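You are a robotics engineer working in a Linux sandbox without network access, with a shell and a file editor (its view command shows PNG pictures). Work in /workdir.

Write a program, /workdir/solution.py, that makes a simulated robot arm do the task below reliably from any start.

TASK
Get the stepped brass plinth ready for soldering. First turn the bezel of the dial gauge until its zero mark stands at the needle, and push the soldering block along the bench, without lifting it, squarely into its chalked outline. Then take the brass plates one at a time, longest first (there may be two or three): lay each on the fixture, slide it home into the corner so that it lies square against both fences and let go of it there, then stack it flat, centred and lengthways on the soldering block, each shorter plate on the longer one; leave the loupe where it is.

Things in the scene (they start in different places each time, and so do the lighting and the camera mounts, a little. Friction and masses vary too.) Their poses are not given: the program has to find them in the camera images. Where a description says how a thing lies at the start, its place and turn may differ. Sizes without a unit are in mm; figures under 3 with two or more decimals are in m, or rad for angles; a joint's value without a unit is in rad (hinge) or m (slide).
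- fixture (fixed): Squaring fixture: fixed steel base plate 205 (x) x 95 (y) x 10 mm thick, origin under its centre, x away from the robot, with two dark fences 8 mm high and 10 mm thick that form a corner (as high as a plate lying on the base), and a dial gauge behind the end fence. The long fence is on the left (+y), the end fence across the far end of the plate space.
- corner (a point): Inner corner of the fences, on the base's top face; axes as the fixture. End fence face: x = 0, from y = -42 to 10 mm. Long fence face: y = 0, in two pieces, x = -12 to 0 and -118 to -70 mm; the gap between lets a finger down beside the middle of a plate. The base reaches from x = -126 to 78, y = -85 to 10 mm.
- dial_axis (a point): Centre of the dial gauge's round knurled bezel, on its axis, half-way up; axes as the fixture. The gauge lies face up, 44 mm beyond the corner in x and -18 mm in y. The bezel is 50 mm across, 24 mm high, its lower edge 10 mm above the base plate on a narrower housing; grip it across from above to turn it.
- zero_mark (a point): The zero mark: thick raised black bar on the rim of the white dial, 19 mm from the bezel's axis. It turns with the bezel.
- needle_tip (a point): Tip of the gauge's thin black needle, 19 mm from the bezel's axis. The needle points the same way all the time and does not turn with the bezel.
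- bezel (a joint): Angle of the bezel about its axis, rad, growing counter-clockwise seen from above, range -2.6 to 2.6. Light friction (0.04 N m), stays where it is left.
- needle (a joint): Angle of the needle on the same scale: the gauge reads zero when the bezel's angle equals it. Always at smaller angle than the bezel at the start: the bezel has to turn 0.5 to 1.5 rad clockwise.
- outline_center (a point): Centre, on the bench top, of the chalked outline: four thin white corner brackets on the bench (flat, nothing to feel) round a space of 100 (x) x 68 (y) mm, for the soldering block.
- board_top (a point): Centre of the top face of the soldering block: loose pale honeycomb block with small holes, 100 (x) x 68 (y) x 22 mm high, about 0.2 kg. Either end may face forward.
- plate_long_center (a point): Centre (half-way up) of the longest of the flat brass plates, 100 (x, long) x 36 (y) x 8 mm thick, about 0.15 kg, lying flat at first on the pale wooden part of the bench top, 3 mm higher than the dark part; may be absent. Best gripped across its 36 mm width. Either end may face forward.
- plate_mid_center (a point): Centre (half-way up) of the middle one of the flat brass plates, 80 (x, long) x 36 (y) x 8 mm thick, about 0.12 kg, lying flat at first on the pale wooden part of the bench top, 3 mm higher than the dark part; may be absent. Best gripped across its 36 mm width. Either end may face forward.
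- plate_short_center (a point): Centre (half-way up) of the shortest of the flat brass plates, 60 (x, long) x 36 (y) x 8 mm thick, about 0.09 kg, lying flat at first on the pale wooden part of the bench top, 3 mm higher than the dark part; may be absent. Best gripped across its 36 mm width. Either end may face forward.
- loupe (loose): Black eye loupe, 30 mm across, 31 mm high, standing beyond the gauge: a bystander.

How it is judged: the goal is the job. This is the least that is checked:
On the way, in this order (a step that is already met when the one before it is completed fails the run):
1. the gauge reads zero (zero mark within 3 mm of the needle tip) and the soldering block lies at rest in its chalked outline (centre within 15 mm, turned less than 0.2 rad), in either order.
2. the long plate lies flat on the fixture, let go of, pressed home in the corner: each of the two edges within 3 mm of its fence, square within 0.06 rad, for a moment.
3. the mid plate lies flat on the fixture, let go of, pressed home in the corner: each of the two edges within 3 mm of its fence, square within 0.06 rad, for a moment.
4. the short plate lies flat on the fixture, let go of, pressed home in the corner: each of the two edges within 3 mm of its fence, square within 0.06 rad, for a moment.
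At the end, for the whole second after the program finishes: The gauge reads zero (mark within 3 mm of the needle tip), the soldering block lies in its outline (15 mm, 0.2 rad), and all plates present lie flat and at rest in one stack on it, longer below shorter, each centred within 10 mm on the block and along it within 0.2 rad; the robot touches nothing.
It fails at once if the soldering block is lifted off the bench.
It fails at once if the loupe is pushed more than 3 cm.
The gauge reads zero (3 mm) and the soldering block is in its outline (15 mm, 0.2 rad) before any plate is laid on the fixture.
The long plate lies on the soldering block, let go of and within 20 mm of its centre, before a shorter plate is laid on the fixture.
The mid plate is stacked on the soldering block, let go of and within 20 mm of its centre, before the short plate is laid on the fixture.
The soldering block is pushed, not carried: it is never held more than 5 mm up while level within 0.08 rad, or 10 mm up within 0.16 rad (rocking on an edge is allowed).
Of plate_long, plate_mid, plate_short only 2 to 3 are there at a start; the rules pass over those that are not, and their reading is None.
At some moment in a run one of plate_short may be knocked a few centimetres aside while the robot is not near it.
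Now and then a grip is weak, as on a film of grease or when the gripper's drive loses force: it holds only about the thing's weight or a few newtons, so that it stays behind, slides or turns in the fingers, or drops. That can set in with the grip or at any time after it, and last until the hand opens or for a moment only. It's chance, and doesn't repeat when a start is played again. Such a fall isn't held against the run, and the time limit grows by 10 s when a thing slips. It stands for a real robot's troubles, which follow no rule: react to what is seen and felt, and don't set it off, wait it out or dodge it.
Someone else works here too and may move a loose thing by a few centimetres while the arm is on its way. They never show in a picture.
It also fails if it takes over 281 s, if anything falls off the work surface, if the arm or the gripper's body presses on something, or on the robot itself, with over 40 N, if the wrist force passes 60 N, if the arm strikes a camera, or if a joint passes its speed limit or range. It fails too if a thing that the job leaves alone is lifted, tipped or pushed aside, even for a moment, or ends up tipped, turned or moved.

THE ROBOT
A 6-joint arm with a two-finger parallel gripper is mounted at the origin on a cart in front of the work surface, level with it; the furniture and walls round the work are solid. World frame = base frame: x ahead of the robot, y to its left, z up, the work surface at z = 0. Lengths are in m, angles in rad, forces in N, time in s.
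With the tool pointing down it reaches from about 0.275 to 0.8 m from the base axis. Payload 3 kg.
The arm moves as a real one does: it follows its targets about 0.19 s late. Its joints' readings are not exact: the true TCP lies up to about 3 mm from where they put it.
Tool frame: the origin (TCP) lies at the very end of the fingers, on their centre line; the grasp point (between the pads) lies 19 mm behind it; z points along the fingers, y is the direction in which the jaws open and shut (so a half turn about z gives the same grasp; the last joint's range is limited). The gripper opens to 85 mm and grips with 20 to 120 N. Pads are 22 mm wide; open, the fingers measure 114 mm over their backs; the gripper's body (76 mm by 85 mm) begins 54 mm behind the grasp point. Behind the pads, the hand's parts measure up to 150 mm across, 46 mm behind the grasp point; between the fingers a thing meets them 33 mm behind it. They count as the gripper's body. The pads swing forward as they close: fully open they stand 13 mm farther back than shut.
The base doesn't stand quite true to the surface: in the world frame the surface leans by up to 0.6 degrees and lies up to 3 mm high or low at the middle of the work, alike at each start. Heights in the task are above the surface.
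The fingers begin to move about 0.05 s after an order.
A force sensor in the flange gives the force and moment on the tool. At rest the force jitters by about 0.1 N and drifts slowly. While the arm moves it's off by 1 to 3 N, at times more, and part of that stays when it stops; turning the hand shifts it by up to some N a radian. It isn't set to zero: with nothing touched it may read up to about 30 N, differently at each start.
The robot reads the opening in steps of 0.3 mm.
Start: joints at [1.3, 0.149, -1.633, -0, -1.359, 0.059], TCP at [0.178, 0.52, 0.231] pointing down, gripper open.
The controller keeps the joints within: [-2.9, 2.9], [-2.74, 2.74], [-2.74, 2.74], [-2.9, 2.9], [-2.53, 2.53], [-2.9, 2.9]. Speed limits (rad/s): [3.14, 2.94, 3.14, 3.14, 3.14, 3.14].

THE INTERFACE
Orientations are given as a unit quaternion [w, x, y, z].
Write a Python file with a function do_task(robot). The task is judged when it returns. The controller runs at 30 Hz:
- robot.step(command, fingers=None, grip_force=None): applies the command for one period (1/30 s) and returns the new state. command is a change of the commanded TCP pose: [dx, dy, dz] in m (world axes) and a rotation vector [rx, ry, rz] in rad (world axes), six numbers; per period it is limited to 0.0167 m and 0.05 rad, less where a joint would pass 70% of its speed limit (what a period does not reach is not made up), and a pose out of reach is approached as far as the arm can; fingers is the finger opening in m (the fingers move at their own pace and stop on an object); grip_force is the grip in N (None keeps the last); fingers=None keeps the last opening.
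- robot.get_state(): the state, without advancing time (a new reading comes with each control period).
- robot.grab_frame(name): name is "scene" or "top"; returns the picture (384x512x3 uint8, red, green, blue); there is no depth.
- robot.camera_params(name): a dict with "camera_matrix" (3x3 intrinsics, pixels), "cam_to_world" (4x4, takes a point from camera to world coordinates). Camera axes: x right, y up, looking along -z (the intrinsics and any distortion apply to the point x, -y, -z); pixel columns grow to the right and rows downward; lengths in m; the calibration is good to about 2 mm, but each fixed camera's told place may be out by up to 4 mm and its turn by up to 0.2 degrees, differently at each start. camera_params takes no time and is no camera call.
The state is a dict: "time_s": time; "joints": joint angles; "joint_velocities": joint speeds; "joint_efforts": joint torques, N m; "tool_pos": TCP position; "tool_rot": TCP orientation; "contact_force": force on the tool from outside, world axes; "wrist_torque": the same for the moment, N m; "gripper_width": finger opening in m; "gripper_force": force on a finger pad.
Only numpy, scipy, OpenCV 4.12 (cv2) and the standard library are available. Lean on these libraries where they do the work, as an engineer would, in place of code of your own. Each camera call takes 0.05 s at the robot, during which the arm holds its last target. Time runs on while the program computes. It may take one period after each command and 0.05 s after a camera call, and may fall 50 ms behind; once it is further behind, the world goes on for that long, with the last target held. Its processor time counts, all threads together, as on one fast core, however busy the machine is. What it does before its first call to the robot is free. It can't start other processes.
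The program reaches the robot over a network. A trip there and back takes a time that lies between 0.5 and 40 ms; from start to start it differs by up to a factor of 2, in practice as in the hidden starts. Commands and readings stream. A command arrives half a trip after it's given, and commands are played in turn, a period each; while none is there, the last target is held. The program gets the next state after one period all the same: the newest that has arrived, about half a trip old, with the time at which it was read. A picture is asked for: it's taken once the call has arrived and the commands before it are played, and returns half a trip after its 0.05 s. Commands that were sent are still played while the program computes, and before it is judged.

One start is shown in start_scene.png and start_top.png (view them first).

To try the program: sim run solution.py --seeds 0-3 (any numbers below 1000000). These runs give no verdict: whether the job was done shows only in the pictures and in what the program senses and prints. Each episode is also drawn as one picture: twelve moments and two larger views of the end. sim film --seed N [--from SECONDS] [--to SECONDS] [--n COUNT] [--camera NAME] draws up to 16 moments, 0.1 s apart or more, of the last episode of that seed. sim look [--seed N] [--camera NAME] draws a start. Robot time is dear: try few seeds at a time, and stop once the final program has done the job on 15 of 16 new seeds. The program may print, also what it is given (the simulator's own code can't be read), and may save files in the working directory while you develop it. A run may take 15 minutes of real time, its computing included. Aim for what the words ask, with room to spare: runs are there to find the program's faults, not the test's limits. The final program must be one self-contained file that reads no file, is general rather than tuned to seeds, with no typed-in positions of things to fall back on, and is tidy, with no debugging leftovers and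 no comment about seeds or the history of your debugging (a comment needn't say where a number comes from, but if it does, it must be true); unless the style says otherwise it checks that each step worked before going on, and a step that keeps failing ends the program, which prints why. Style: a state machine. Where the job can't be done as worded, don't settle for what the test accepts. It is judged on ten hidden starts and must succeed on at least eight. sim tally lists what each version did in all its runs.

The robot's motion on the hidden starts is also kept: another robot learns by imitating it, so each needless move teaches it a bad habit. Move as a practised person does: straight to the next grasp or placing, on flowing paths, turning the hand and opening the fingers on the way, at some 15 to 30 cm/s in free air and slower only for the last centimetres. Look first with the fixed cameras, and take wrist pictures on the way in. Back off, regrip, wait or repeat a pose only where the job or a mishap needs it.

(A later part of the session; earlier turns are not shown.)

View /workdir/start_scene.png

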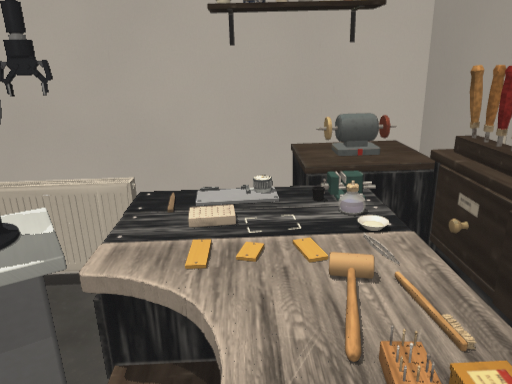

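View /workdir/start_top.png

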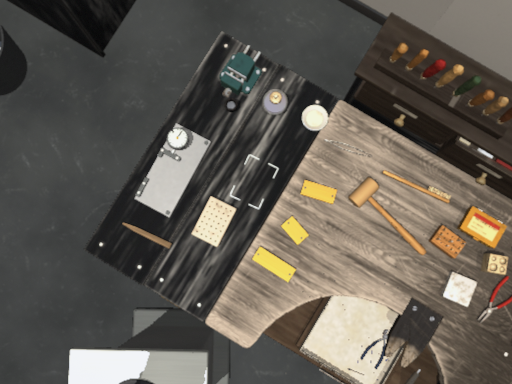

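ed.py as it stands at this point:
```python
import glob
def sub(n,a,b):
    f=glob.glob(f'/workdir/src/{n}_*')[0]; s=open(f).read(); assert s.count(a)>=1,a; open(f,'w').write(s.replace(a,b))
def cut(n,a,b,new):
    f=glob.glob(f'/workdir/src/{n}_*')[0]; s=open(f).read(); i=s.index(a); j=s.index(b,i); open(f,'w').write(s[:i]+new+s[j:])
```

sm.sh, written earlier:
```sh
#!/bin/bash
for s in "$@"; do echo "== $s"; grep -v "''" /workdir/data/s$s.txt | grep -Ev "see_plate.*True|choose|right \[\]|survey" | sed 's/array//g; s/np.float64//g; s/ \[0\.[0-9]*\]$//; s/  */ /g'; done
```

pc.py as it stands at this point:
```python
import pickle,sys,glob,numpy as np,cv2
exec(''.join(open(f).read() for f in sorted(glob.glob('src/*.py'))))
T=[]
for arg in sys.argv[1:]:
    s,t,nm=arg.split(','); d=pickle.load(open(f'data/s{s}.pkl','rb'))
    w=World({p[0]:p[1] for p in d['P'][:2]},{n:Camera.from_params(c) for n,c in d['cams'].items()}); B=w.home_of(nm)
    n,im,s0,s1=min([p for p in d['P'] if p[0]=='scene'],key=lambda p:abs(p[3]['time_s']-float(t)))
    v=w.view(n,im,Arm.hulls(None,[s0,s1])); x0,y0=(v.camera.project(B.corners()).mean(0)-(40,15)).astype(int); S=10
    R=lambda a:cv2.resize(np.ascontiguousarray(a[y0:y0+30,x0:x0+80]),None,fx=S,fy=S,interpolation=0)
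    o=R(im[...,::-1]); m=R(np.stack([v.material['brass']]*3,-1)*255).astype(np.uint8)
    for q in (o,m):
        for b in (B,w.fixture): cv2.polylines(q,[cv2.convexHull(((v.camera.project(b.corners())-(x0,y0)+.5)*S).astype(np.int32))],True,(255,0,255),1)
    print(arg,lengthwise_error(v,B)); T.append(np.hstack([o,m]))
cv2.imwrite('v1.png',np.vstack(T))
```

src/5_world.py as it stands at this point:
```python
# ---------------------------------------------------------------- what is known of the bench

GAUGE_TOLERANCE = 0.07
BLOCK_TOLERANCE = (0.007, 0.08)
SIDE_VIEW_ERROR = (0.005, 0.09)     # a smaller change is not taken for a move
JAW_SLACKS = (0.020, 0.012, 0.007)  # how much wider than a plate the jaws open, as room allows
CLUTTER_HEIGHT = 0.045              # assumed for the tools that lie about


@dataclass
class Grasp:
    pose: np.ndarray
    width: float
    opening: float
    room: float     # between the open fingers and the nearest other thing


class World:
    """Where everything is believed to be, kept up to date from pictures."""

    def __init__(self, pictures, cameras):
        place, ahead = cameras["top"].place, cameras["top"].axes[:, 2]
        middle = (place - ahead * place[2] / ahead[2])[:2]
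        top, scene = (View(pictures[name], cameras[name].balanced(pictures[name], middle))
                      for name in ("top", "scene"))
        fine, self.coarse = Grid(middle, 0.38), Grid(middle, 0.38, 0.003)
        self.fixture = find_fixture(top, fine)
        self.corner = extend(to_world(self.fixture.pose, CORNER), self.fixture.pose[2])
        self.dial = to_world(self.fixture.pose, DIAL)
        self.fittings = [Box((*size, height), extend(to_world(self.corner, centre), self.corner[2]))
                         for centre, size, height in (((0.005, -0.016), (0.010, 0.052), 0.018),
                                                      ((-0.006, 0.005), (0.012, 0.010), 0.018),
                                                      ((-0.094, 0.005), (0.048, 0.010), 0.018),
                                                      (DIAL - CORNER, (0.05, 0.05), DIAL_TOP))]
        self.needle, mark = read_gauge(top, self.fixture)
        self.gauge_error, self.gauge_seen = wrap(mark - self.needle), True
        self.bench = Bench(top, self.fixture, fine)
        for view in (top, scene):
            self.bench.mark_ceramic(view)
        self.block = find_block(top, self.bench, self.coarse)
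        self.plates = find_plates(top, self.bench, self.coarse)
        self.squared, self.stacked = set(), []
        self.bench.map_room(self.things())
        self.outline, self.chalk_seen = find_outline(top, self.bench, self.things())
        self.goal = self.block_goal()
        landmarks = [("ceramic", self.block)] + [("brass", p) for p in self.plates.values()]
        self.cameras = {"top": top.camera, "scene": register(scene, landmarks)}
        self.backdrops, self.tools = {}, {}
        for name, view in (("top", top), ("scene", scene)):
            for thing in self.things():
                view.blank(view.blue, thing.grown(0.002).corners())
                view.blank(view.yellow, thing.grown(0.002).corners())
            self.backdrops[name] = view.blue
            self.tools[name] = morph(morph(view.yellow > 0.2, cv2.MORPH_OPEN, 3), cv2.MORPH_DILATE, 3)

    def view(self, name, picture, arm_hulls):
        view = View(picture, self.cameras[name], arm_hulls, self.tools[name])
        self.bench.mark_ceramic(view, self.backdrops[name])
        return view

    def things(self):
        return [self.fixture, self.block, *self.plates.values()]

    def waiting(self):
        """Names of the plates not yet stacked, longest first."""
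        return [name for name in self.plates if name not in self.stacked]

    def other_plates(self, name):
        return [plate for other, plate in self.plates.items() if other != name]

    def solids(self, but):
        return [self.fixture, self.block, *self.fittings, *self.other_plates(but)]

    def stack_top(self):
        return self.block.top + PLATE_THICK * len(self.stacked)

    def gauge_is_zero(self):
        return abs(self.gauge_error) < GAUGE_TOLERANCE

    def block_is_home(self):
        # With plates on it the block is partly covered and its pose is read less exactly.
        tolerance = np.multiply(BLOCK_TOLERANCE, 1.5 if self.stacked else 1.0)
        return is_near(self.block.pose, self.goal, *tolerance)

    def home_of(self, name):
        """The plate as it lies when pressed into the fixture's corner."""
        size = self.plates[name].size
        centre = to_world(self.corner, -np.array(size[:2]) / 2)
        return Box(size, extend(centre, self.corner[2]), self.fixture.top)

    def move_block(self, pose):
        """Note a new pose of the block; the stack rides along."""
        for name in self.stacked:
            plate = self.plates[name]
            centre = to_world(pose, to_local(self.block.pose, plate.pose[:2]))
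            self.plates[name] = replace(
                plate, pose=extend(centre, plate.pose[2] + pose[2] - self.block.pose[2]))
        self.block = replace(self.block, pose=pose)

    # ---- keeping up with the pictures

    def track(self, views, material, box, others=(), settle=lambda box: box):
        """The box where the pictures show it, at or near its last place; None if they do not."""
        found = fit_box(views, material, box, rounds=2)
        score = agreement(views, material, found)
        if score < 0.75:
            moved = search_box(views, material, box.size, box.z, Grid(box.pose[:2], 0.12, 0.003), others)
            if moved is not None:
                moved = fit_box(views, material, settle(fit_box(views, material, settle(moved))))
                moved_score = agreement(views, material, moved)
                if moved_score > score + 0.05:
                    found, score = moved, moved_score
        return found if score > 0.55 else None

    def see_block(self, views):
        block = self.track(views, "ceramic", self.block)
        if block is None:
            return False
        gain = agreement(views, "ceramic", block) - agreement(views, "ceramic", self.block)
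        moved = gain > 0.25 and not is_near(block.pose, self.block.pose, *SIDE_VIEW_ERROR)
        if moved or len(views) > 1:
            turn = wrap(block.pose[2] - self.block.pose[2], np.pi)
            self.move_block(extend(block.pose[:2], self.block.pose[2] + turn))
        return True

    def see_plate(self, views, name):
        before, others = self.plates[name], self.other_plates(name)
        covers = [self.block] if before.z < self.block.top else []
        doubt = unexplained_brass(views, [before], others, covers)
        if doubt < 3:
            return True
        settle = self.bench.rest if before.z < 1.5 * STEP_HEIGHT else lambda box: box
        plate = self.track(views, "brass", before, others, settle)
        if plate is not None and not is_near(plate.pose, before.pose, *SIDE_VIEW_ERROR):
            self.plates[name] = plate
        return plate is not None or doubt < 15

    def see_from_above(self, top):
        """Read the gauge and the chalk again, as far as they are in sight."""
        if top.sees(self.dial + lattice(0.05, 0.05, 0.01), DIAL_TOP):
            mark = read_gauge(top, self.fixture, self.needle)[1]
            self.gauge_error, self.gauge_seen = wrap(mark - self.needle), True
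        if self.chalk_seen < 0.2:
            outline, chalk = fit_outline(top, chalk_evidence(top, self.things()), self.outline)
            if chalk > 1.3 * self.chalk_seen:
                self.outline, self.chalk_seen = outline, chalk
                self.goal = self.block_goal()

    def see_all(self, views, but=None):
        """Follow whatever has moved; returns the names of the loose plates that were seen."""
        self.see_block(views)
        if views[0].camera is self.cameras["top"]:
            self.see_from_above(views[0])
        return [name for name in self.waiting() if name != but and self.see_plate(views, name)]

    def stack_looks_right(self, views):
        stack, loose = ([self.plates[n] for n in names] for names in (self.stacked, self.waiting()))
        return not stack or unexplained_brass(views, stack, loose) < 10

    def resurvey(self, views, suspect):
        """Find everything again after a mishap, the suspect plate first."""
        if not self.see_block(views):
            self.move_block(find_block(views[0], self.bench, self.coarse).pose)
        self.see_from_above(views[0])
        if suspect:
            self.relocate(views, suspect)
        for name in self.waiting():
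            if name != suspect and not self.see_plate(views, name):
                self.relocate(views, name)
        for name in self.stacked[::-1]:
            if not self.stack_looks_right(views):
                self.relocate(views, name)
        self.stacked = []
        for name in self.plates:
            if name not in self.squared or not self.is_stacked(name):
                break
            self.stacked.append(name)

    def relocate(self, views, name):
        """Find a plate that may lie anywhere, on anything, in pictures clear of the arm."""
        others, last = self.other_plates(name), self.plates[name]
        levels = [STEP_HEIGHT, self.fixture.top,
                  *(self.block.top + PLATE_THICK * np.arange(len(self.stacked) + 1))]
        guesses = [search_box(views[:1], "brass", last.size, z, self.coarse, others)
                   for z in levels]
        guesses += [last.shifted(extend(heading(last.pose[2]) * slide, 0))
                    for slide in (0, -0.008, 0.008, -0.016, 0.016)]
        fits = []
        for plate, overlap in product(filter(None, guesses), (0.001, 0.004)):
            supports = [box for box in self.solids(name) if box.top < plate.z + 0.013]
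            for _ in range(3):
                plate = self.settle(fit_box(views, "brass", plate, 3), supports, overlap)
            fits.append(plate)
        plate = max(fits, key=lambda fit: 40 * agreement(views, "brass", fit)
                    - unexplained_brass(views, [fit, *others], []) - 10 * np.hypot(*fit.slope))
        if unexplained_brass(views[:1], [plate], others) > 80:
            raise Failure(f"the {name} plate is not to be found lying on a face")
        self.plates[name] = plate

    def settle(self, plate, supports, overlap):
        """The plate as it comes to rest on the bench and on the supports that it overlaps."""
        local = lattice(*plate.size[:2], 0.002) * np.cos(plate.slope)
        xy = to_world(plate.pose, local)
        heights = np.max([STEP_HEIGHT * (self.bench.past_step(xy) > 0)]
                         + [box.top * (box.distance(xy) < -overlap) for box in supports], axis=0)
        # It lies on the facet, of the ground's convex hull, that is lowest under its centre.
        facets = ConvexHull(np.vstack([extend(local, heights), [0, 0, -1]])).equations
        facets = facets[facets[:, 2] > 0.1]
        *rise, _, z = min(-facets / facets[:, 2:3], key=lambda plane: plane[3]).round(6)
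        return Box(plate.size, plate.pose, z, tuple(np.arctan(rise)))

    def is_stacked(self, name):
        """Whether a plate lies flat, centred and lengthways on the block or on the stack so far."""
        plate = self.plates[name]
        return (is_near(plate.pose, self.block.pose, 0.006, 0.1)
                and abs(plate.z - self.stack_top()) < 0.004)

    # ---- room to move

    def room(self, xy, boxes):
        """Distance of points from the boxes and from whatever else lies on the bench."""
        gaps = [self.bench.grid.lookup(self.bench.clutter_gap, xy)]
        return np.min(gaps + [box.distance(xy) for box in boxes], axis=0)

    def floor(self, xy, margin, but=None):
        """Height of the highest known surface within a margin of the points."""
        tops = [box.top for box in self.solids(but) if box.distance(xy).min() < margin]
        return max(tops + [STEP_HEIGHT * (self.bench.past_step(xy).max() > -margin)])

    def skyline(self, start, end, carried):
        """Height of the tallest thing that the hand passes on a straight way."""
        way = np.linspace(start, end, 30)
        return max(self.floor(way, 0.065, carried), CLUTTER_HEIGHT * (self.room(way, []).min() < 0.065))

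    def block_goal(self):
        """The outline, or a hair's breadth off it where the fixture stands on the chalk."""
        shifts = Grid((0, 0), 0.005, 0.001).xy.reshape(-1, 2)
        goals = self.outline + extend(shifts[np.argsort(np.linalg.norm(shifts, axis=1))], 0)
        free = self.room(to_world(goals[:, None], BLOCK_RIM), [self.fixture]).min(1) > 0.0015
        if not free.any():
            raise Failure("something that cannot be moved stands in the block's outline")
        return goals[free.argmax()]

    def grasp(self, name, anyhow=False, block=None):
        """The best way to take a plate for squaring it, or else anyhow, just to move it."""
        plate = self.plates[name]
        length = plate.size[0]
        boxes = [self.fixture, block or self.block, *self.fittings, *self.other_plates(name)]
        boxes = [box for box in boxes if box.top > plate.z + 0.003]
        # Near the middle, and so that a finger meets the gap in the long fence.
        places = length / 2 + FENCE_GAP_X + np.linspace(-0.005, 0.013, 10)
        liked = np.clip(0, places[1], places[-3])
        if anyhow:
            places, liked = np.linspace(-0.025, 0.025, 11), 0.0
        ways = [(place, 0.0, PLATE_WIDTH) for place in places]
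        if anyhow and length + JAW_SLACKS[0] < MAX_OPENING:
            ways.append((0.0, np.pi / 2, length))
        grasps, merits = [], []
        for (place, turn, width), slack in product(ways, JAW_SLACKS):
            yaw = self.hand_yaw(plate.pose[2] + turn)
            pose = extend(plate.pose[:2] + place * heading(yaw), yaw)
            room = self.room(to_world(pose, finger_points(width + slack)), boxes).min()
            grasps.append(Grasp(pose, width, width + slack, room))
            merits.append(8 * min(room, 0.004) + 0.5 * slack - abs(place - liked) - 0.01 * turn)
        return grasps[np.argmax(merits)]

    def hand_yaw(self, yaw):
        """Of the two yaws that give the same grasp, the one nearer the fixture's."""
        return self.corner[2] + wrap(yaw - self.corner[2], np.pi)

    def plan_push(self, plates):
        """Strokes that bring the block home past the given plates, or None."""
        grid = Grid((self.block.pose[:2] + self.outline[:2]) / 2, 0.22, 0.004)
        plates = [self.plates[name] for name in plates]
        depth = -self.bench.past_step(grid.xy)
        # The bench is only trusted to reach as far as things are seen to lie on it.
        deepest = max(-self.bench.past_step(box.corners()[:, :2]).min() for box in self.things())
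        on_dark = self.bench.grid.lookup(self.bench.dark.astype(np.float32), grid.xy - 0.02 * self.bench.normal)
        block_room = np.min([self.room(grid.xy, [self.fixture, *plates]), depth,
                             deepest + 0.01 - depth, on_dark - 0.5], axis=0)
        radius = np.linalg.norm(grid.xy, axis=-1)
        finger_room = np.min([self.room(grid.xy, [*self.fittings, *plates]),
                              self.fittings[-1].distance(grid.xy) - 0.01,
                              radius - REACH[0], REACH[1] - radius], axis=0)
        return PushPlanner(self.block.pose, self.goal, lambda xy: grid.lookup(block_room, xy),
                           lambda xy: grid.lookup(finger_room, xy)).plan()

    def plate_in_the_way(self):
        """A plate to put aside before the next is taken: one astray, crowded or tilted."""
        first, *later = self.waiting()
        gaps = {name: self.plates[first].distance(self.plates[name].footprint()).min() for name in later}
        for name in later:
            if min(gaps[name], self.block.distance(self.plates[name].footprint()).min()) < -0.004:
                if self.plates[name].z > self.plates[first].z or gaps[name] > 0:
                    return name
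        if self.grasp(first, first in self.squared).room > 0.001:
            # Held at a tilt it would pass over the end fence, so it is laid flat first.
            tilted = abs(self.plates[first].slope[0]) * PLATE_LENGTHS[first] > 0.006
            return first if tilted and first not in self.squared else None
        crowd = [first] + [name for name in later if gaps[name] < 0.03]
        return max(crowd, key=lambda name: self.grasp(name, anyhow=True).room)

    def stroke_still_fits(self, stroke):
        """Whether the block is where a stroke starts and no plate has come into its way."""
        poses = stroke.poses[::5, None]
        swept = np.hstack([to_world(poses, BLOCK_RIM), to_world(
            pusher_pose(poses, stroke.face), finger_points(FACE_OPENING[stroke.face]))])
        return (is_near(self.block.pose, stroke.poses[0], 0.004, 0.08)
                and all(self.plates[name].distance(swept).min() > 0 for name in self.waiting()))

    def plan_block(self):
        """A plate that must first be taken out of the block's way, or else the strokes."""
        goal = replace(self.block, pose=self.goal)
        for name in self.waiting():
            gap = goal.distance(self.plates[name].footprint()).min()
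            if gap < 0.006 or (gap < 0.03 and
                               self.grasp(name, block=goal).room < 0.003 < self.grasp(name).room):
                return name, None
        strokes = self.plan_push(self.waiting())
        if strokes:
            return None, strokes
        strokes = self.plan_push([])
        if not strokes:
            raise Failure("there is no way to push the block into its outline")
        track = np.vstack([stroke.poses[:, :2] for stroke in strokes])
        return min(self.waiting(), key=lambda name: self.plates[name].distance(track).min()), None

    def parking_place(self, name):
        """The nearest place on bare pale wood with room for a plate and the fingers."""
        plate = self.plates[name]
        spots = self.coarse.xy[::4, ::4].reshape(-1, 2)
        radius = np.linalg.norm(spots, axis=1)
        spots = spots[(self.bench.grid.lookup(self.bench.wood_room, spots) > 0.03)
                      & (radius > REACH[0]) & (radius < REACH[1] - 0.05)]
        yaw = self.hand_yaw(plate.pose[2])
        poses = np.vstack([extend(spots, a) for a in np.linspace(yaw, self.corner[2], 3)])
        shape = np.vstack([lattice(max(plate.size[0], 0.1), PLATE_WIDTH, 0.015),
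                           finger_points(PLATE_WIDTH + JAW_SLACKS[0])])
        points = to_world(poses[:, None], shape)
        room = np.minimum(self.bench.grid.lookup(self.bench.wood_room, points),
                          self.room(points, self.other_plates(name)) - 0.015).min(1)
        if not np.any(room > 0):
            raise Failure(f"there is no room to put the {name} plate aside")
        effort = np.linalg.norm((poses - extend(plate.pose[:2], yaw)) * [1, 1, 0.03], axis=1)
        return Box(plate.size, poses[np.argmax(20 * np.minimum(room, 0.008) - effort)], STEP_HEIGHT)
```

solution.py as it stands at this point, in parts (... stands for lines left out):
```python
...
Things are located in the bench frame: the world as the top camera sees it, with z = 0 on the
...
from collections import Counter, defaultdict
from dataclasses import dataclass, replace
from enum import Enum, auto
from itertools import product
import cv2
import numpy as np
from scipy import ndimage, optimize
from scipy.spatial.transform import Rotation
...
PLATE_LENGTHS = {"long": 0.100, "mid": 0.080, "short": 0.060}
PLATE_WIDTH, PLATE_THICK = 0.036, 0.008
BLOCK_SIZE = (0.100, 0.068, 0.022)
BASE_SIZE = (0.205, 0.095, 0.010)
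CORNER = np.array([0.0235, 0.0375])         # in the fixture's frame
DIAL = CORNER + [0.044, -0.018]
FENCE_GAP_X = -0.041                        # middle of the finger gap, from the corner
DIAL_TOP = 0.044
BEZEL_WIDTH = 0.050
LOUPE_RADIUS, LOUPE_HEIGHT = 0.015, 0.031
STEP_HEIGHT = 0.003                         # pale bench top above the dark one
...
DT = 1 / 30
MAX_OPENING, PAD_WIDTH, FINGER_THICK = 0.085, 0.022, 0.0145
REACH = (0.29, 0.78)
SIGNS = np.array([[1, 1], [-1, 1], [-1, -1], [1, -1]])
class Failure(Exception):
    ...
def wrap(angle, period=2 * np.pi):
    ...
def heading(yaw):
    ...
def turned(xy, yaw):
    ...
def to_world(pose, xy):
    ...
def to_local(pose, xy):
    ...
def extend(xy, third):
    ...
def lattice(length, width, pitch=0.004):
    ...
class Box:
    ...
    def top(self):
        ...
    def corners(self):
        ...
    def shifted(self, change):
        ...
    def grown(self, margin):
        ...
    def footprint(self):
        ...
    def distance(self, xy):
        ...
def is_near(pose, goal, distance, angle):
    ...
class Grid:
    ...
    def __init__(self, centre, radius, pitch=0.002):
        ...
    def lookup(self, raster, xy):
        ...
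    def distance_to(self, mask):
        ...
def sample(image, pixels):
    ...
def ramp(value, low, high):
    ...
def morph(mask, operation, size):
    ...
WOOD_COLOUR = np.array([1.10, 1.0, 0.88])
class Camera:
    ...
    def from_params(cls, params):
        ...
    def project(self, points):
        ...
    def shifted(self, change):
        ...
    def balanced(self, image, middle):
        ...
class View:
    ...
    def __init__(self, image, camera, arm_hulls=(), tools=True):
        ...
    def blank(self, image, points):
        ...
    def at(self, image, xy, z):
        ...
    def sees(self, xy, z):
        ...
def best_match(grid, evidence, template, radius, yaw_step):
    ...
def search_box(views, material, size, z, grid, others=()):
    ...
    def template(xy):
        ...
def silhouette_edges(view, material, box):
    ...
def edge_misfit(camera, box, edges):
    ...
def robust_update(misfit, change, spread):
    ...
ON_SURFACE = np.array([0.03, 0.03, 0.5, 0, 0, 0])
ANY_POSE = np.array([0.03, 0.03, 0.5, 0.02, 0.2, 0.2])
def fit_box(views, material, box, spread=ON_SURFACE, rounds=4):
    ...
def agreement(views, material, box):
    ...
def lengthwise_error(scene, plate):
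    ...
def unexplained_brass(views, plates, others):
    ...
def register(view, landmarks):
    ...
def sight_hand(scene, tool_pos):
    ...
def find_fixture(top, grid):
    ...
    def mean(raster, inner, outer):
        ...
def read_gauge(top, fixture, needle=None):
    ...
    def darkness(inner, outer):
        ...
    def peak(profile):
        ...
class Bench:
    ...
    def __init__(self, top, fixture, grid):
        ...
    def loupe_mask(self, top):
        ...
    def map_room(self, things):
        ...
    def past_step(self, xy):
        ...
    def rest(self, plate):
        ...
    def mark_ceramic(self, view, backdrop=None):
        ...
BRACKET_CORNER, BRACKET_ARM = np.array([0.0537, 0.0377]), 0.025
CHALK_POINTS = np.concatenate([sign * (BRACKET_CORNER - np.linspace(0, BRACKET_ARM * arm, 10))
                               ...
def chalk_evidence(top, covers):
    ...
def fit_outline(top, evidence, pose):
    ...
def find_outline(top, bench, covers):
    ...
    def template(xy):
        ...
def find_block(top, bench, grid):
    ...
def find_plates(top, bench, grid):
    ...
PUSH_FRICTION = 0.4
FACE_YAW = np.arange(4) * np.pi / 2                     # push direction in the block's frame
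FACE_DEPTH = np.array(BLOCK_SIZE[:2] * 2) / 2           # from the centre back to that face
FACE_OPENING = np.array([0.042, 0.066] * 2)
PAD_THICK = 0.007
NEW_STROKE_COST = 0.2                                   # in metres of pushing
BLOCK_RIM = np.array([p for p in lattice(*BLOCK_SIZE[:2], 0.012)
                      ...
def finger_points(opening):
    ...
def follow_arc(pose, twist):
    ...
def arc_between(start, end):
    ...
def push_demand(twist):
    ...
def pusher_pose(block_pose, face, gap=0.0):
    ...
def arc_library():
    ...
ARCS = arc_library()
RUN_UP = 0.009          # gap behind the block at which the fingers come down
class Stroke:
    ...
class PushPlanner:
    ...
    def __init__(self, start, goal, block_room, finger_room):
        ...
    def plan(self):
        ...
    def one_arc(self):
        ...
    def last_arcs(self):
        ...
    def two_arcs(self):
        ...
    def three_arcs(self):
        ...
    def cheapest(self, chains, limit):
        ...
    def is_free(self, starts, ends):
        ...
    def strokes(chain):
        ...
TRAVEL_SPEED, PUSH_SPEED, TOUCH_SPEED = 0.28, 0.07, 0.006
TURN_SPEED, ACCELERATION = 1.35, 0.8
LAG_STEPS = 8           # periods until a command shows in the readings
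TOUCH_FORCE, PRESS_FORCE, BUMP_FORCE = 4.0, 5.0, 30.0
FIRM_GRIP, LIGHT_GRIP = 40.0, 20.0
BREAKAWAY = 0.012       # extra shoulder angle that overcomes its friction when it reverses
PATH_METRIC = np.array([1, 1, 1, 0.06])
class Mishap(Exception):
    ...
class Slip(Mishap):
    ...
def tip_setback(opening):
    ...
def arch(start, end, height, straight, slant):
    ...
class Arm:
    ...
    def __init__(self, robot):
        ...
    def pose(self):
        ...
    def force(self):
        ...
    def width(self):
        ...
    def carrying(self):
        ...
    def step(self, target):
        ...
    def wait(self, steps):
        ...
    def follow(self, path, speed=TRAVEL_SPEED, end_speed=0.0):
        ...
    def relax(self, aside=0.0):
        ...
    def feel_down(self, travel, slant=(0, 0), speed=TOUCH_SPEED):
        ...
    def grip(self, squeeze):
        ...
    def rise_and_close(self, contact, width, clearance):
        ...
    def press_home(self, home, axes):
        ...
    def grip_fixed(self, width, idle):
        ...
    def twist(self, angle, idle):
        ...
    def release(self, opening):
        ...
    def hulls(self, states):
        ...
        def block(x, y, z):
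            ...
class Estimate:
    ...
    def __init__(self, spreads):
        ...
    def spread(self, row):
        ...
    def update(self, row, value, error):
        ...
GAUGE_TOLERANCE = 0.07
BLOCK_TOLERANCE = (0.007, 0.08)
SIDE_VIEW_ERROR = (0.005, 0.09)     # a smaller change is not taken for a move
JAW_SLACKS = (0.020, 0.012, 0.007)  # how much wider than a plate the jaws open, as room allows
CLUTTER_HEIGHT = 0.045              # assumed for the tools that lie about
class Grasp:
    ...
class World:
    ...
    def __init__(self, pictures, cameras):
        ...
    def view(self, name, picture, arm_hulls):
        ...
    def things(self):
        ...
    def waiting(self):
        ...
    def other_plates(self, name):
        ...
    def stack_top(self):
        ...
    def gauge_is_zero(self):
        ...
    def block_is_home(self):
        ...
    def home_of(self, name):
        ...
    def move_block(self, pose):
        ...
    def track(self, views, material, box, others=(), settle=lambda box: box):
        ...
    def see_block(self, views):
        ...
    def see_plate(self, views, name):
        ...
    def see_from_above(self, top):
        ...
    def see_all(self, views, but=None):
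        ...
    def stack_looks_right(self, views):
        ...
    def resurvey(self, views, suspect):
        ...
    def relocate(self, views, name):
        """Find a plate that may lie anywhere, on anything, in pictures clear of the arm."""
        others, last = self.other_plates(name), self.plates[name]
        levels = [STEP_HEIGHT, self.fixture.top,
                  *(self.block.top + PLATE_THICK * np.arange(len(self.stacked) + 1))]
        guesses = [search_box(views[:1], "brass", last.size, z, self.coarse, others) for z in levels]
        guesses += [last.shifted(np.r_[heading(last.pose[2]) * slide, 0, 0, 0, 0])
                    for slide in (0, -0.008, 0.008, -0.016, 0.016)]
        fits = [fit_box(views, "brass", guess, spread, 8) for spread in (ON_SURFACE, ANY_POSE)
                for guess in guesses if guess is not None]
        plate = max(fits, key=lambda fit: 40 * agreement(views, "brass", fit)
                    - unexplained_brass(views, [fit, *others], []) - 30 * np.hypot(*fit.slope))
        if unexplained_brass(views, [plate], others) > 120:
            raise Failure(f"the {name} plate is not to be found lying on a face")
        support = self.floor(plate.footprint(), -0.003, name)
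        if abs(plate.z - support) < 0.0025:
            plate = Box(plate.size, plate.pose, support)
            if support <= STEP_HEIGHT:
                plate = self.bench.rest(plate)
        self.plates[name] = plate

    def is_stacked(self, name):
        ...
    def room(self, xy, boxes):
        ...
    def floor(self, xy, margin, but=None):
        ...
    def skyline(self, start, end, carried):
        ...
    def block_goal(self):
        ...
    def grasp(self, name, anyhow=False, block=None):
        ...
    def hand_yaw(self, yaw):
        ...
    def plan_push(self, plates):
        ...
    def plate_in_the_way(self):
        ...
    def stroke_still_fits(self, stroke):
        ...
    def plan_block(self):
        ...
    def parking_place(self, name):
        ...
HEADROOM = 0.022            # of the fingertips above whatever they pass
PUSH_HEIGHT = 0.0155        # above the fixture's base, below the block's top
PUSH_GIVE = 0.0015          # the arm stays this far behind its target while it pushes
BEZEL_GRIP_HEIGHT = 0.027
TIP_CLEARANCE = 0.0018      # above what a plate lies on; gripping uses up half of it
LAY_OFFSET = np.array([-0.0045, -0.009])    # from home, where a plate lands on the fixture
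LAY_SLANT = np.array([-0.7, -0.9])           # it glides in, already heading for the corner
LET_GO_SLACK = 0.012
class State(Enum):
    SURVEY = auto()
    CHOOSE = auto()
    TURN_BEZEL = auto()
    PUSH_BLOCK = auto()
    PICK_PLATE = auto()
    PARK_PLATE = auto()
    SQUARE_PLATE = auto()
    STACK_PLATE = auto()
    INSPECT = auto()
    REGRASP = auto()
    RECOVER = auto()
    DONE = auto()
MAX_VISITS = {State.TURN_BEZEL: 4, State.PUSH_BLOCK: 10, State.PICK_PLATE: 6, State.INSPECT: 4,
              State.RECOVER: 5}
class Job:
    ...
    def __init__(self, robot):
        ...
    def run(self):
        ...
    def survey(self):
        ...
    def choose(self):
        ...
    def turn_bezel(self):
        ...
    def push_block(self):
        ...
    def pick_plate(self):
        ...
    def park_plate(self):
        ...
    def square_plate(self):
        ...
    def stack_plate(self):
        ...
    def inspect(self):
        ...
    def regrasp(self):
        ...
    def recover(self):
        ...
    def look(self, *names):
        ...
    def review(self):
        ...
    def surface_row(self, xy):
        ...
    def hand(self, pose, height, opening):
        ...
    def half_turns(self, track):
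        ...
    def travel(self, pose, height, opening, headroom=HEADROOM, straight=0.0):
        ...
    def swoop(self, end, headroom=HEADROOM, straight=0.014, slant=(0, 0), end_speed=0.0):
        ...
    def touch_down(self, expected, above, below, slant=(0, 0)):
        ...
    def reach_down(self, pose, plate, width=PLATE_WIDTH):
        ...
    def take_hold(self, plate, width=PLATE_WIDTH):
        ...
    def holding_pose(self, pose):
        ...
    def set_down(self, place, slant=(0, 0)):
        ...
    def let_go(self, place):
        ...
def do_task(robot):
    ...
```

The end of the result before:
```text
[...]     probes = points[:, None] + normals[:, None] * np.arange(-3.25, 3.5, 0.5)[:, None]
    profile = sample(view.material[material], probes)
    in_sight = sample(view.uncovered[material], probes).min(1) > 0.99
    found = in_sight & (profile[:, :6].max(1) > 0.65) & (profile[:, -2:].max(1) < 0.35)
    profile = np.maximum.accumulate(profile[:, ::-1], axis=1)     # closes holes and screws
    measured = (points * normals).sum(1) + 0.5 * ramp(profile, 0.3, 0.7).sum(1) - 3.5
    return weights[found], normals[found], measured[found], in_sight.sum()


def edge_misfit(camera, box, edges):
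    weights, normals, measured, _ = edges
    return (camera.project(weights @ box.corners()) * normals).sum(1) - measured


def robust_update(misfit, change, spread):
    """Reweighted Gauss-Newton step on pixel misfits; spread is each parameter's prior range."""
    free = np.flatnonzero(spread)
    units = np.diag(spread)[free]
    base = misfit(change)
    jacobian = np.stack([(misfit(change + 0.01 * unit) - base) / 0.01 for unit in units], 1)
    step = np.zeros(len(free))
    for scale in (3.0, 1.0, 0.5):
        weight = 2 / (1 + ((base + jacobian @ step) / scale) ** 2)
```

```bash
cd /workdir && grep -n "ConvexHull\|def settle\|def solids\|def silhouette\|tilted\|ON_SURFACE\|ANY_POSE\|shifted(" src/*.py; sed -n '/^def robust_update/,/^def agreement/p' src/2_vision.py
```

```text
src/1_head.py:15:from scipy.spatial import ConvexHull
src/1_head.py:98:    def shifted(self, change):
src/2_vision.py:22:    def shifted(self, change):
src/2_vision.py:57:    def silhouette(self, boxes):
src/2_vision.py:111:def silhouette_edges(view, material, box):
src/2_vision.py:157:ON_SURFACE = np.array([0.03, 0.03, 0.5, 0, 0, 0])
src/2_vision.py:158:ANY_POSE = np.array([0.03, 0.03, 0.5, 0.02, 0.2, 0.2])
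src/2_vision.py:161:def fit_box(views, material, box, spread=ON_SURFACE, rounds=4):
src/2_vision.py:165:        edges = [silhouette_edges(view, material, box.shifted(change)) for view in views]
src/2_vision.py:167:            lambda c: np.concatenate([edge_misfit(view.camera, box.shifted(c), found)
src/2_vision.py:169:    return box.shifted(change)
src/2_vision.py:213:            lambda c: np.concatenate([edge_misfit(told.shifted(c), box, found)
src/2_vision.py:216:        view.camera = told.shifted(change)
src/5_world.py:71:    def solids(self, but):
src/5_world.py:186:        guesses += [last.shifted(extend(heading(last.pose[2]) * slide, 0))
src/5_world.py:200:    def settle(self, plate, supports, overlap):
src/5_world.py:207:        facets = ConvexHull(np.vstack([extend(local, heights), [0, 0, -1]])).equations
src/5_world.py:289:        """A plate to put aside before the next is taken: one astray, crowded or tilted."""
src/5_world.py:298:            tilted = abs(self.plates[first].slope[0]) * PLATE_LENGTHS[first] > 0.006
src/5_world.py:299:            return first if tilted and first not in self.squared else None
src/6_job.py:160:        self.set_down(home.shifted(extend(LAY_OFFSET @ axes, 0)), LAY_SLANT @ axes)
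def robust_update(misfit, change, spread):
    """Reweighted Gauss-Newton step on pixel misfits; spread is each parameter's prior range."""
    free = np.flatnonzero(spread)
    units = np.diag(spread)[free]
    base = misfit(change)
    jacobian = np.stack([(misfit(change + 0.01 * unit) - base) / 0.01 for unit in units], 1)
    step = np.zeros(len(free))
    for scale in (3.0, 1.0, 0.5):
        weight = 2 / (1 + ((base + jacobian @ step) / scale) ** 2)
        step = np.linalg.solve(jacobian.T * weight @ jacobian + np.eye(len(free)),
                               -jacobian.T @ (weight * base) - change[free] / spread[free])
    return change + step @ units


ON_SURFACE = np.array([0.03, 0.03, 0.5, 0, 0, 0])
ANY_POSE = np.array([0.03, 0.03, 0.5, 0.02, 0.2, 0.2])


def fit_box(views, material, box, spread=ON_SURFACE, rounds=4):
    """The box moved onto its silhouette in the pictures."""
    change = np.zeros(6)
    for _ in range(rounds):
        edges = [silhouette_edges(view, material, box.shifted(change)) for view in views]
        change = robust_update(
            lambda c: np.concatenate([edge_misfit(view.camera, box.shifted(c), found)
                                      for view, found in zip(views, edges)]), change, spread)
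    return box.shifted(change)


def agreement(views, material, box):
```

```bash
cd /workdir && python3 - <<'E'
from ed import *
cut(2,"def robust_update","def agreement",'''def robust_update(misfit, change, spread):
    """Reweighted Gauss-Newton step on pixel misfits; spread is each parameter's prior range."""
    base = misfit(change)
    jacobian = np.stack([misfit(change + 0.01 * unit) - base for unit in np.diag(spread)], 1) / 0.01
    step = np.zeros(len(spread))
    for scale in (3.0, 1.0, 0.5):
        weight = 2 / (1 + ((base + jacobian @ step) / scale) ** 2)
        step = np.linalg.solve(jacobian.T * weight @ jacobian + np.eye(len(spread)),
                               -jacobian.T @ (weight * base) - change / spread)
    return change + step * spread


def fit_box(views, material, box, rounds=4):
    """The box slid and turned onto its silhouette in the pictures."""
    change, spread = np.zeros(3), np.array([0.03, 0.03, 0.5])
    for _ in range(rounds):
        edges = [silhouette_edges(view, material, box.shifted(change)) for view in views]
        change = robust_update(
            lambda c: np.concatenate([edge_misfit(view.camera, box.shifted(c), found)
                                      for view, found in zip(views, edges)]), change, spread)
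    return box.shifted(change)


''')
E
cat src/*.py > solution.py
cat > t6.py <<'E'
import pickle,time
exec(open('/workdir/solution.py').read())
np.set_printoptions(precision=4,suppress=True)
T=[]
for s,t,nm,st in [(20,61.2,'short',['long','mid']),(55,55.0,'short',['long','mid']),(55,58.55,'short',['long','mid']),(12,54.55,'short',['long','mid']),(11,50.8,'short',['long','mid']),(20,23.5,'long',[]),(20,37.7,'long',[]),(55,30.1,'long',[])]:
    d=pickle.load(open(f'data/s{s}.pkl','rb'))
    w=World({p[0]:p[1] for p in d['P'][:2]},{n:Camera.from_params(c) for n,c in d['cams'].items()})
    w.block=Box(*d['block']); w.stacked=st
    for n in st: w.plates[n]=Box(*d['plates'][n])
    V=[]
    for c in('top','scene'):
        n,im,s0,s1=min([p for p in d['P'] if p[0]==c],key=lambda p:abs(p[3]['time_s']-t)); V.append((w.view(n,im,Arm.hulls(None,[s0,s1])),im))
    t0=time.process_time(); w.relocate([v for v,_ in V],nm); p=w.plates[nm]
    n,im,s0,s1=[q for q in d['P'] if q[0]=='scene' and q[3]['time_s']>t+.5][0]; nv=w.view(n,im,Arm.hulls(None,[s0,s1]))
    print(s,t,p.pose,p.z,np.array(p.slope),f'{time.process_time()-t0:.2f}s',unexplained_brass([V[0][0]],[p],w.other_plates(nm)),'next',unexplained_brass([nv],[p],w.other_plates(nm),[w.block]),w.see_plate([nv],nm),w.plates[nm].pose)
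    R=[]
    for v,im in V:
        x0,y0=(v.camera.project(p.corners()).mean(0)-(35,25)).astype(int); S=7
        o=cv2.resize(np.ascontiguousarray(im[y0:y0+50,x0:x0+70,::-1]),None,fx=S,fy=S,interpolation=2)
        cv2.polylines(o,[cv2.convexHull(((v.camera.project(p.corners())-(x0,y0)+.5)*S).astype(np.int32))],True,(255,0,255),1); R.append(o)
    T.append(np.hstack(R))
cv2.imwrite('v1.png',np.vstack([np.hstack(T[i:i+2]) for i in range(0,len(T),2)]))
E
python3 t6.py
```

View /workdir/v1.png

```text
20 61.2 [ 0.6032 -0.1757  1.162 ] 0.007381 [0.2485 0.    ] 0.53s 0 next 0 True [ 0.6032 -0.1757  1.162 ]
55 55.0 [ 0.5665 -0.2212 -0.4929] 0.031616 [-0.0407 -0.7842] 0.44s 1 next 85 False [ 0.5665 -0.2212 -0.4929]
55 58.55 [ 0.616  -0.2301 -0.5054] 0.017984 [-0.0488 -0.4213] 0.52s 0 next 0 True [ 0.616  -0.2301 -0.5054]
12 54.55 [ 0.6137 -0.0473 -0.6162] 0.01 [-0. -0.] 0.57s 0 next 11 True [ 0.6137 -0.0473 -0.6162]
11 50.8 [ 0.5438 -0.0631 -0.6685] 0.01 [-0. -0.] 0.58s 0 next 0 True [ 0.5438 -0.0631 -0.6685]
20 23.5 [ 0.4584 -0.1361 -0.3894] 0.0 [-0. -0.] 0.47s 0 next 0 True [ 0.4584 -0.1361 -0.3894]
20 37.7 [ 0.5579 -0.2244 -0.4379] 0.022 [0. 0.] 0.50s 0 next 0 True [ 0.5579 -0.2244 -0.4379]
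55 30.1 [ 0.5537 -0.2412 -0.5246] 0.022 [-0. -0.] 0.51s 0 next 0 True [ 0.5537 -0.2412 -0.5246]
```

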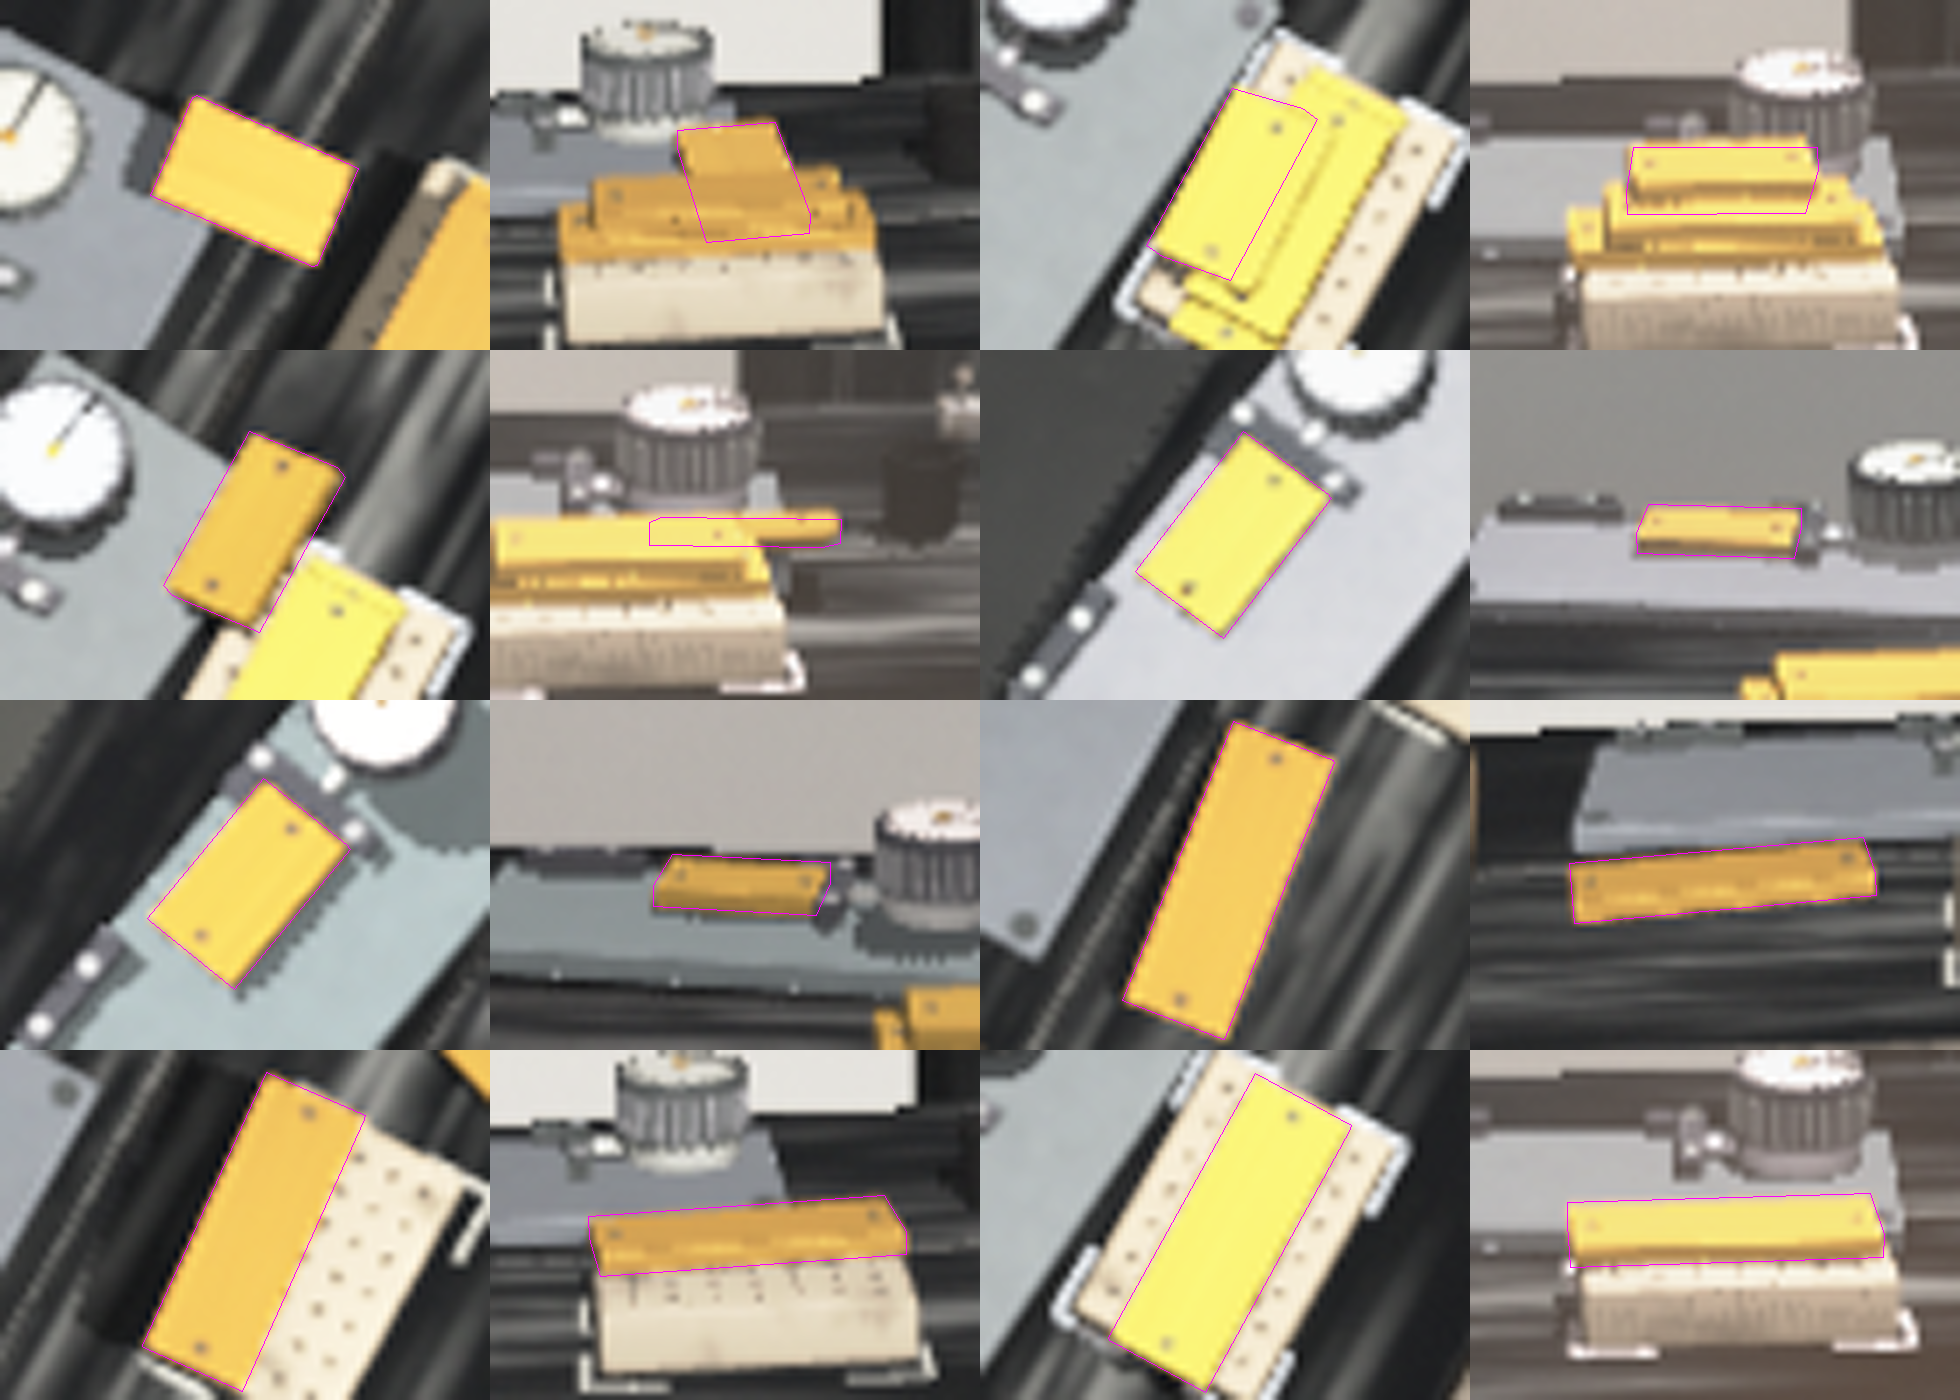

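```bash
cd /workdir && python3 - <<'E'
from ed import *
cut(5,"        for plate, overlap in product(filter","        plate = max(fits",'''        for guess in filter(None, guesses):
            supports = [box for box in self.solids(name) if box.top < guess.z + 0.013]
            guess = fit_box(views, "brass", guess)
            for overlap in (-0.003, 0.001, 0.004):      # the edges are not known exactly
                plate = self.settle(guess, supports, overlap)
                if np.isclose(plate.z, guess.z):
                    fits.append(plate)
                    break
                for _ in range(2):
                    plate = self.settle(fit_box(views, "brass", plate, 2), supports, overlap)
                fits.append(plate)
''')
E
cat src/*.py > solution.py; python3 t6.py
cat > t7.py <<'E'
# how large a move of a plate goes unnoticed by the side view
import pickle
exec(open('/workdir/solution.py').read())
from collections import defaultdict
R=defaultdict(list)
for s in (0,1,4,5,6,11,12,18,20,21,24,25,55):
    d=pickle.load(open(f'data/s{s}.pkl','rb')); P={p[0]:p[1] for p in d['P'][:2]}
    w=World(P,{n:Camera.from_params(c) for n,c in d['cams'].items()}); v=w.view('scene',P['scene'],[])
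    for n,true in list(w.plates.items()):
        for r in (0,.008,.015,.025,.04):
            for a in np.arange(6)*1.05:
                w.plates[n]=w.bench.rest(true.shifted(extend(heading(a)*r,0))); ok=w.see_plate([v],n)
                R[r].append((ok,np.linalg.norm(w.plates[n].pose[:2]-true.pose[:2])*1e3))
        w.plates[n]=true
for r,x in R.items():
    x=np.array(x); print(r,'seen',x[:,0].mean().round(3),'err pct',np.percentile(x[x[:,0]>0,1],[50,90,99,100]).round(1))
E
python3 t7.py
```

```text
20 61.2 [ 0.6032 -0.1757  1.162 ] 0.007381 [0.2485 0.    ] 0.43s 0 next 0 True [ 0.6032 -0.1757  1.162 ]
55 55.0 [ 0.5634 -0.2249 -0.5033] 0.038 [-0. -0.] 0.37s 2 next 125 False [ 0.5634 -0.2249 -0.5033]
55 58.55 [ 0.616  -0.2301 -0.5054] 0.017984 [-0.0488 -0.4213] 0.41s 0 next 0 True [ 0.616  -0.2301 -0.5054]
12 54.55 [ 0.6137 -0.0473 -0.6162] 0.01 [-0. -0.] 0.42s 0 next 11 True [ 0.6137 -0.0473 -0.6162]
11 50.8 [ 0.5438 -0.0631 -0.6685] 0.01 [-0. -0.] 0.44s 0 next 0 True [ 0.5438 -0.0631 -0.6685]
20 23.5 [ 0.4584 -0.1361 -0.3894] 0.0 [-0. -0.] 0.35s 0 next 0 True [ 0.4584 -0.1361 -0.3894]
20 37.7 [ 0.5579 -0.2244 -0.4379] 0.022 [-0. -0.] 0.31s 0 next 0 True [ 0.5579 -0.2244 -0.4379]
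55 30.1 [ 0.5537 -0.2412 -0.5246] 0.022 [-0. -0.] 0.31s 0 next 0 True [ 0.5537 -0.2412 -0.5246]
0 seen 1.0 err pct [0. 0. 0. 0.]
0.008 seen 1.0 err pct [0.4 1.1 8.  8. ]
0.015 seen 1.0 err pct [0.4 1.2 3.7 8.2]
0.025 seen 1.0 err pct [0.3 0.7 2.3 6.5]
0.04 seen 1.0 err pct [0.3 0.7 1.5 8.8]
```

```bash
cd /workdir && ./god.sh 20,39,70; ./sm.sh 20 39 70 | grep -Ev "looks_right [01]$|see_block|read_gauge|sight"
```

```text
seed 20: ran (72.98 s, 3.02 s of it while the program computed)
  peaks (forces smoothed over 0.04 s; joint_speed as a share of its limit): {'wrist_N': 27.0, 'joint_speed': 0.46}; upsets: ['solder_board was moved 26 mm at 3.3 s']
  printed:
    SQUARE_PLATE: the plate slipped out of the fingers
    STACK_PLATE: the plate slipped out of the fingers
    STACK_PLATE: the plate slipped out of the fingers
    STACK_PLATE: the plate slipped out of the fingers
    PICK_PLATE: there is no room for the fingers beside the mid plate
    PICK_PLATE: there is no room for the fingers beside the mid plate
    PICK_PLATE: there is no room for the fingers beside the mid plate
    PICK_PLATE: there is no room for the fingers beside the mid plate
    STOPPED RECOVER keeps failing
    TAG 96452
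seed 39: ran (33.93 s, 2.17 s of it while the program computed)
  peaks (forces smoothed over 0.04 s; joint_speed as a share of its limit): {'wrist_N': 21.38, 'joint_speed': 0.35}
  printed:
    SQUARE_PLATE: the plate slipped out of the fingers
    PICK_PLATE: there is no room for the fingers beside the mid plate
    PICK_PLATE: there is no room for the fingers beside the mid plate
    PICK_PLATE: there is no room for the fingers beside the mid plate
    PICK_PLATE: there is no room for the fingers beside the mid plate
    STOPPED RECOVER keeps failing
    TAG 46908
seed 70: ran (45.06 s, 2.34 s of it while the program computed)
  peaks (forces smoothed over 0.04 s; joint_speed as a share of its limit): {'wrist_N': 26.21, 'joint_speed': 0.34}; upsets: ['solder_board was moved 34 mm at 4.8 s']
  printed:
    SQUARE_PLATE: the plate slipped out of the fingers
    STACK_PLATE: the plate slipped out of the fingers
    PICK_PLATE: there is no room for the fingers beside the long plate
    PICK_PLATE: there is no room for the fingers beside the long plate
    PICK_PLATE: there is no room for the fingers beside the long plate
    STOPPED RECOVER keeps failing
    TAG 29635
seed 20 drawn, picture: /workdir/pics/film_52_20.png
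seed 39 drawn, picture: /workdir/pics/film_52_39.png
seed 70 drawn, picture: /workdir/pics/film_52_70.png
3 run
== 20
7.48 plan_block (None, [(3, 123), (1, 31)])
9.05 plan_block (None, [(3, 89), (2, 53)])
12.58 plan_block (None, [(2, 52)])
19.75 take_hold (([34.7, 5.9, 0.6]), 39.9)
23.46 relocate ('long', Box(size=(0.1, 0.036, 0.008), pose=([ 0.4584, -0.1361, -0.3888]), z=(0.0), slope=((-0.0), (-0.0))))
28.42 take_hold (([34.7, 5.2, 1.1]), 39.9)
29.98 set_down 5.0
32.75 press_home (([-0.2, -0.3]), [np.True_, np.True_])
33.05 lengthwise_error -0.4
35.02 take_hold (([34.7, 3.4, 0.5]), 40.0)
38.85 relocate ('long', Box(size=(0.1, 0.036, 0.008), pose=([ 0.5561, -0.2268, -0.4448]), z=(0.022), slope=((-0.0), (-0.0))))
42.67 take_hold (([34.7, -1.1, 0.4]), 39.9)
44.32 set_down -0.0
44.55 lengthwise_error -0.4
47.88 take_hold (([34.7, -1.3, 0.5]), 39.6)
50.28 set_down 2.5
52.52 press_home (([-0.9, 0.1]), [np.True_, np.True_])
52.82 lengthwise_error -0.2
53.28 take_hold (([34.1, -1.2, 3.4]), 40.0)
55.78 take_hold (([34.7, -1.1, 0.5]), 39.9)
59.28 relocate ('mid', Box(size=(0.08, 0.036, 0.008), pose=([ 0.5489, -0.1789, -0.4562]), z=(0.0), slope=((-0.0), (-0.0))))
62.86 relocate ('mid', Box(size=(0.08, 0.036, 0.008), pose=([ 0.5489, -0.1789, -0.4562]), z=(0.0), slope=((-0.0), (-0.0))))
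66.41 relocate ('mid', Box(size=(0.08, 0.036, 0.008), pose=([ 0.5489, -0.1789, -0.4563]), z=(0.0), slope=((-0.0), (-0.0))))
69.97 relocate ('mid', Box(size=(0.08, 0.036, 0.008), pose=([ 0.5489, -0.1789, -0.4561]), z=(0.0), slope=((-0.0), (-0.0))))
== 39
7.94 plan_block (None, [(2, 17), (0, 120)])
10.89 plan_block (None, [(0, 118)])
18.42 take_hold (([34.7, -1. , 0.7]), 39.9)
22.18 relocate ('mid', Box(size=(0.08, 0.036, 0.008), pose=([ 0.5576, -0.1107, -0.6726]), z=(0.0065), slope=((-0.02770690787622039), (0.30409244038834915))))
25.12 relocate ('mid', Box(size=(0.08, 0.036, 0.008), pose=([ 0.5576, -0.1107, -0.6727]), z=(0.0065), slope=((-0.02770690787622039), (0.30409244038834915))))
28.17 relocate ('mid', Box(size=(0.08, 0.036, 0.008), pose=([ 0.5576, -0.1107, -0.6724]), z=(0.0065), slope=((-0.02770690787622039), (0.30409244038834915))))
31.22 relocate ('mid', Box(size=(0.08, 0.036, 0.008), pose=([ 0.5576, -0.1107, -0.6723]), z=(0.0065), slope=((-0.02770690787622039), (0.30409244038834915))))
== 70
7.74 plan_block (None, [(3, 158)])
9.48 plan_block (None, [(3, 183)])
18.45 take_hold (([34.7, 5.4, 0.8]), 39.7)
22.25 relocate ('long', Box(size=(0.1, 0.036, 0.008), pose=([ 0.5686, -0.0893, -0.4817]), z=(0.01), slope=((-0.0), (-0.0))))
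25.96 take_hold (([34.7, 5.1, 0.5]), 40.0)
27.66 set_down 0.0
29.99 press_home (([-1.5, -1.3]), [np.True_, np.True_])
30.32 lengthwise_error 2.1
30.78 take_hold (([34.7, 5.1, 0.6]), 40.1)
34.56 relocate ('long', Box(size=(0.1, 0.036, 0.008), pose=([ 0.5708, -0.224 , -0.4535]), z=(0.015055), slope=((-0.08837123479076683), (-0.626927259588983))))
38.23 relocate ('long', Box(size=(0.1, 0.036, 0.008), pose=([ 0.5708, -0.224 , -0.457 ]), z=(0.014993), slope=((-0.0834557063952942), (-0.6360525049169585))))
41.93 relocate ('long', Box(size=(0.1, 0.036, 0.008), pose=([ 0.5708, -0.2238, -0.4621]), z=(0.014882), slope=((-0.0828449487199124), (-0.6320277169928479))))
```

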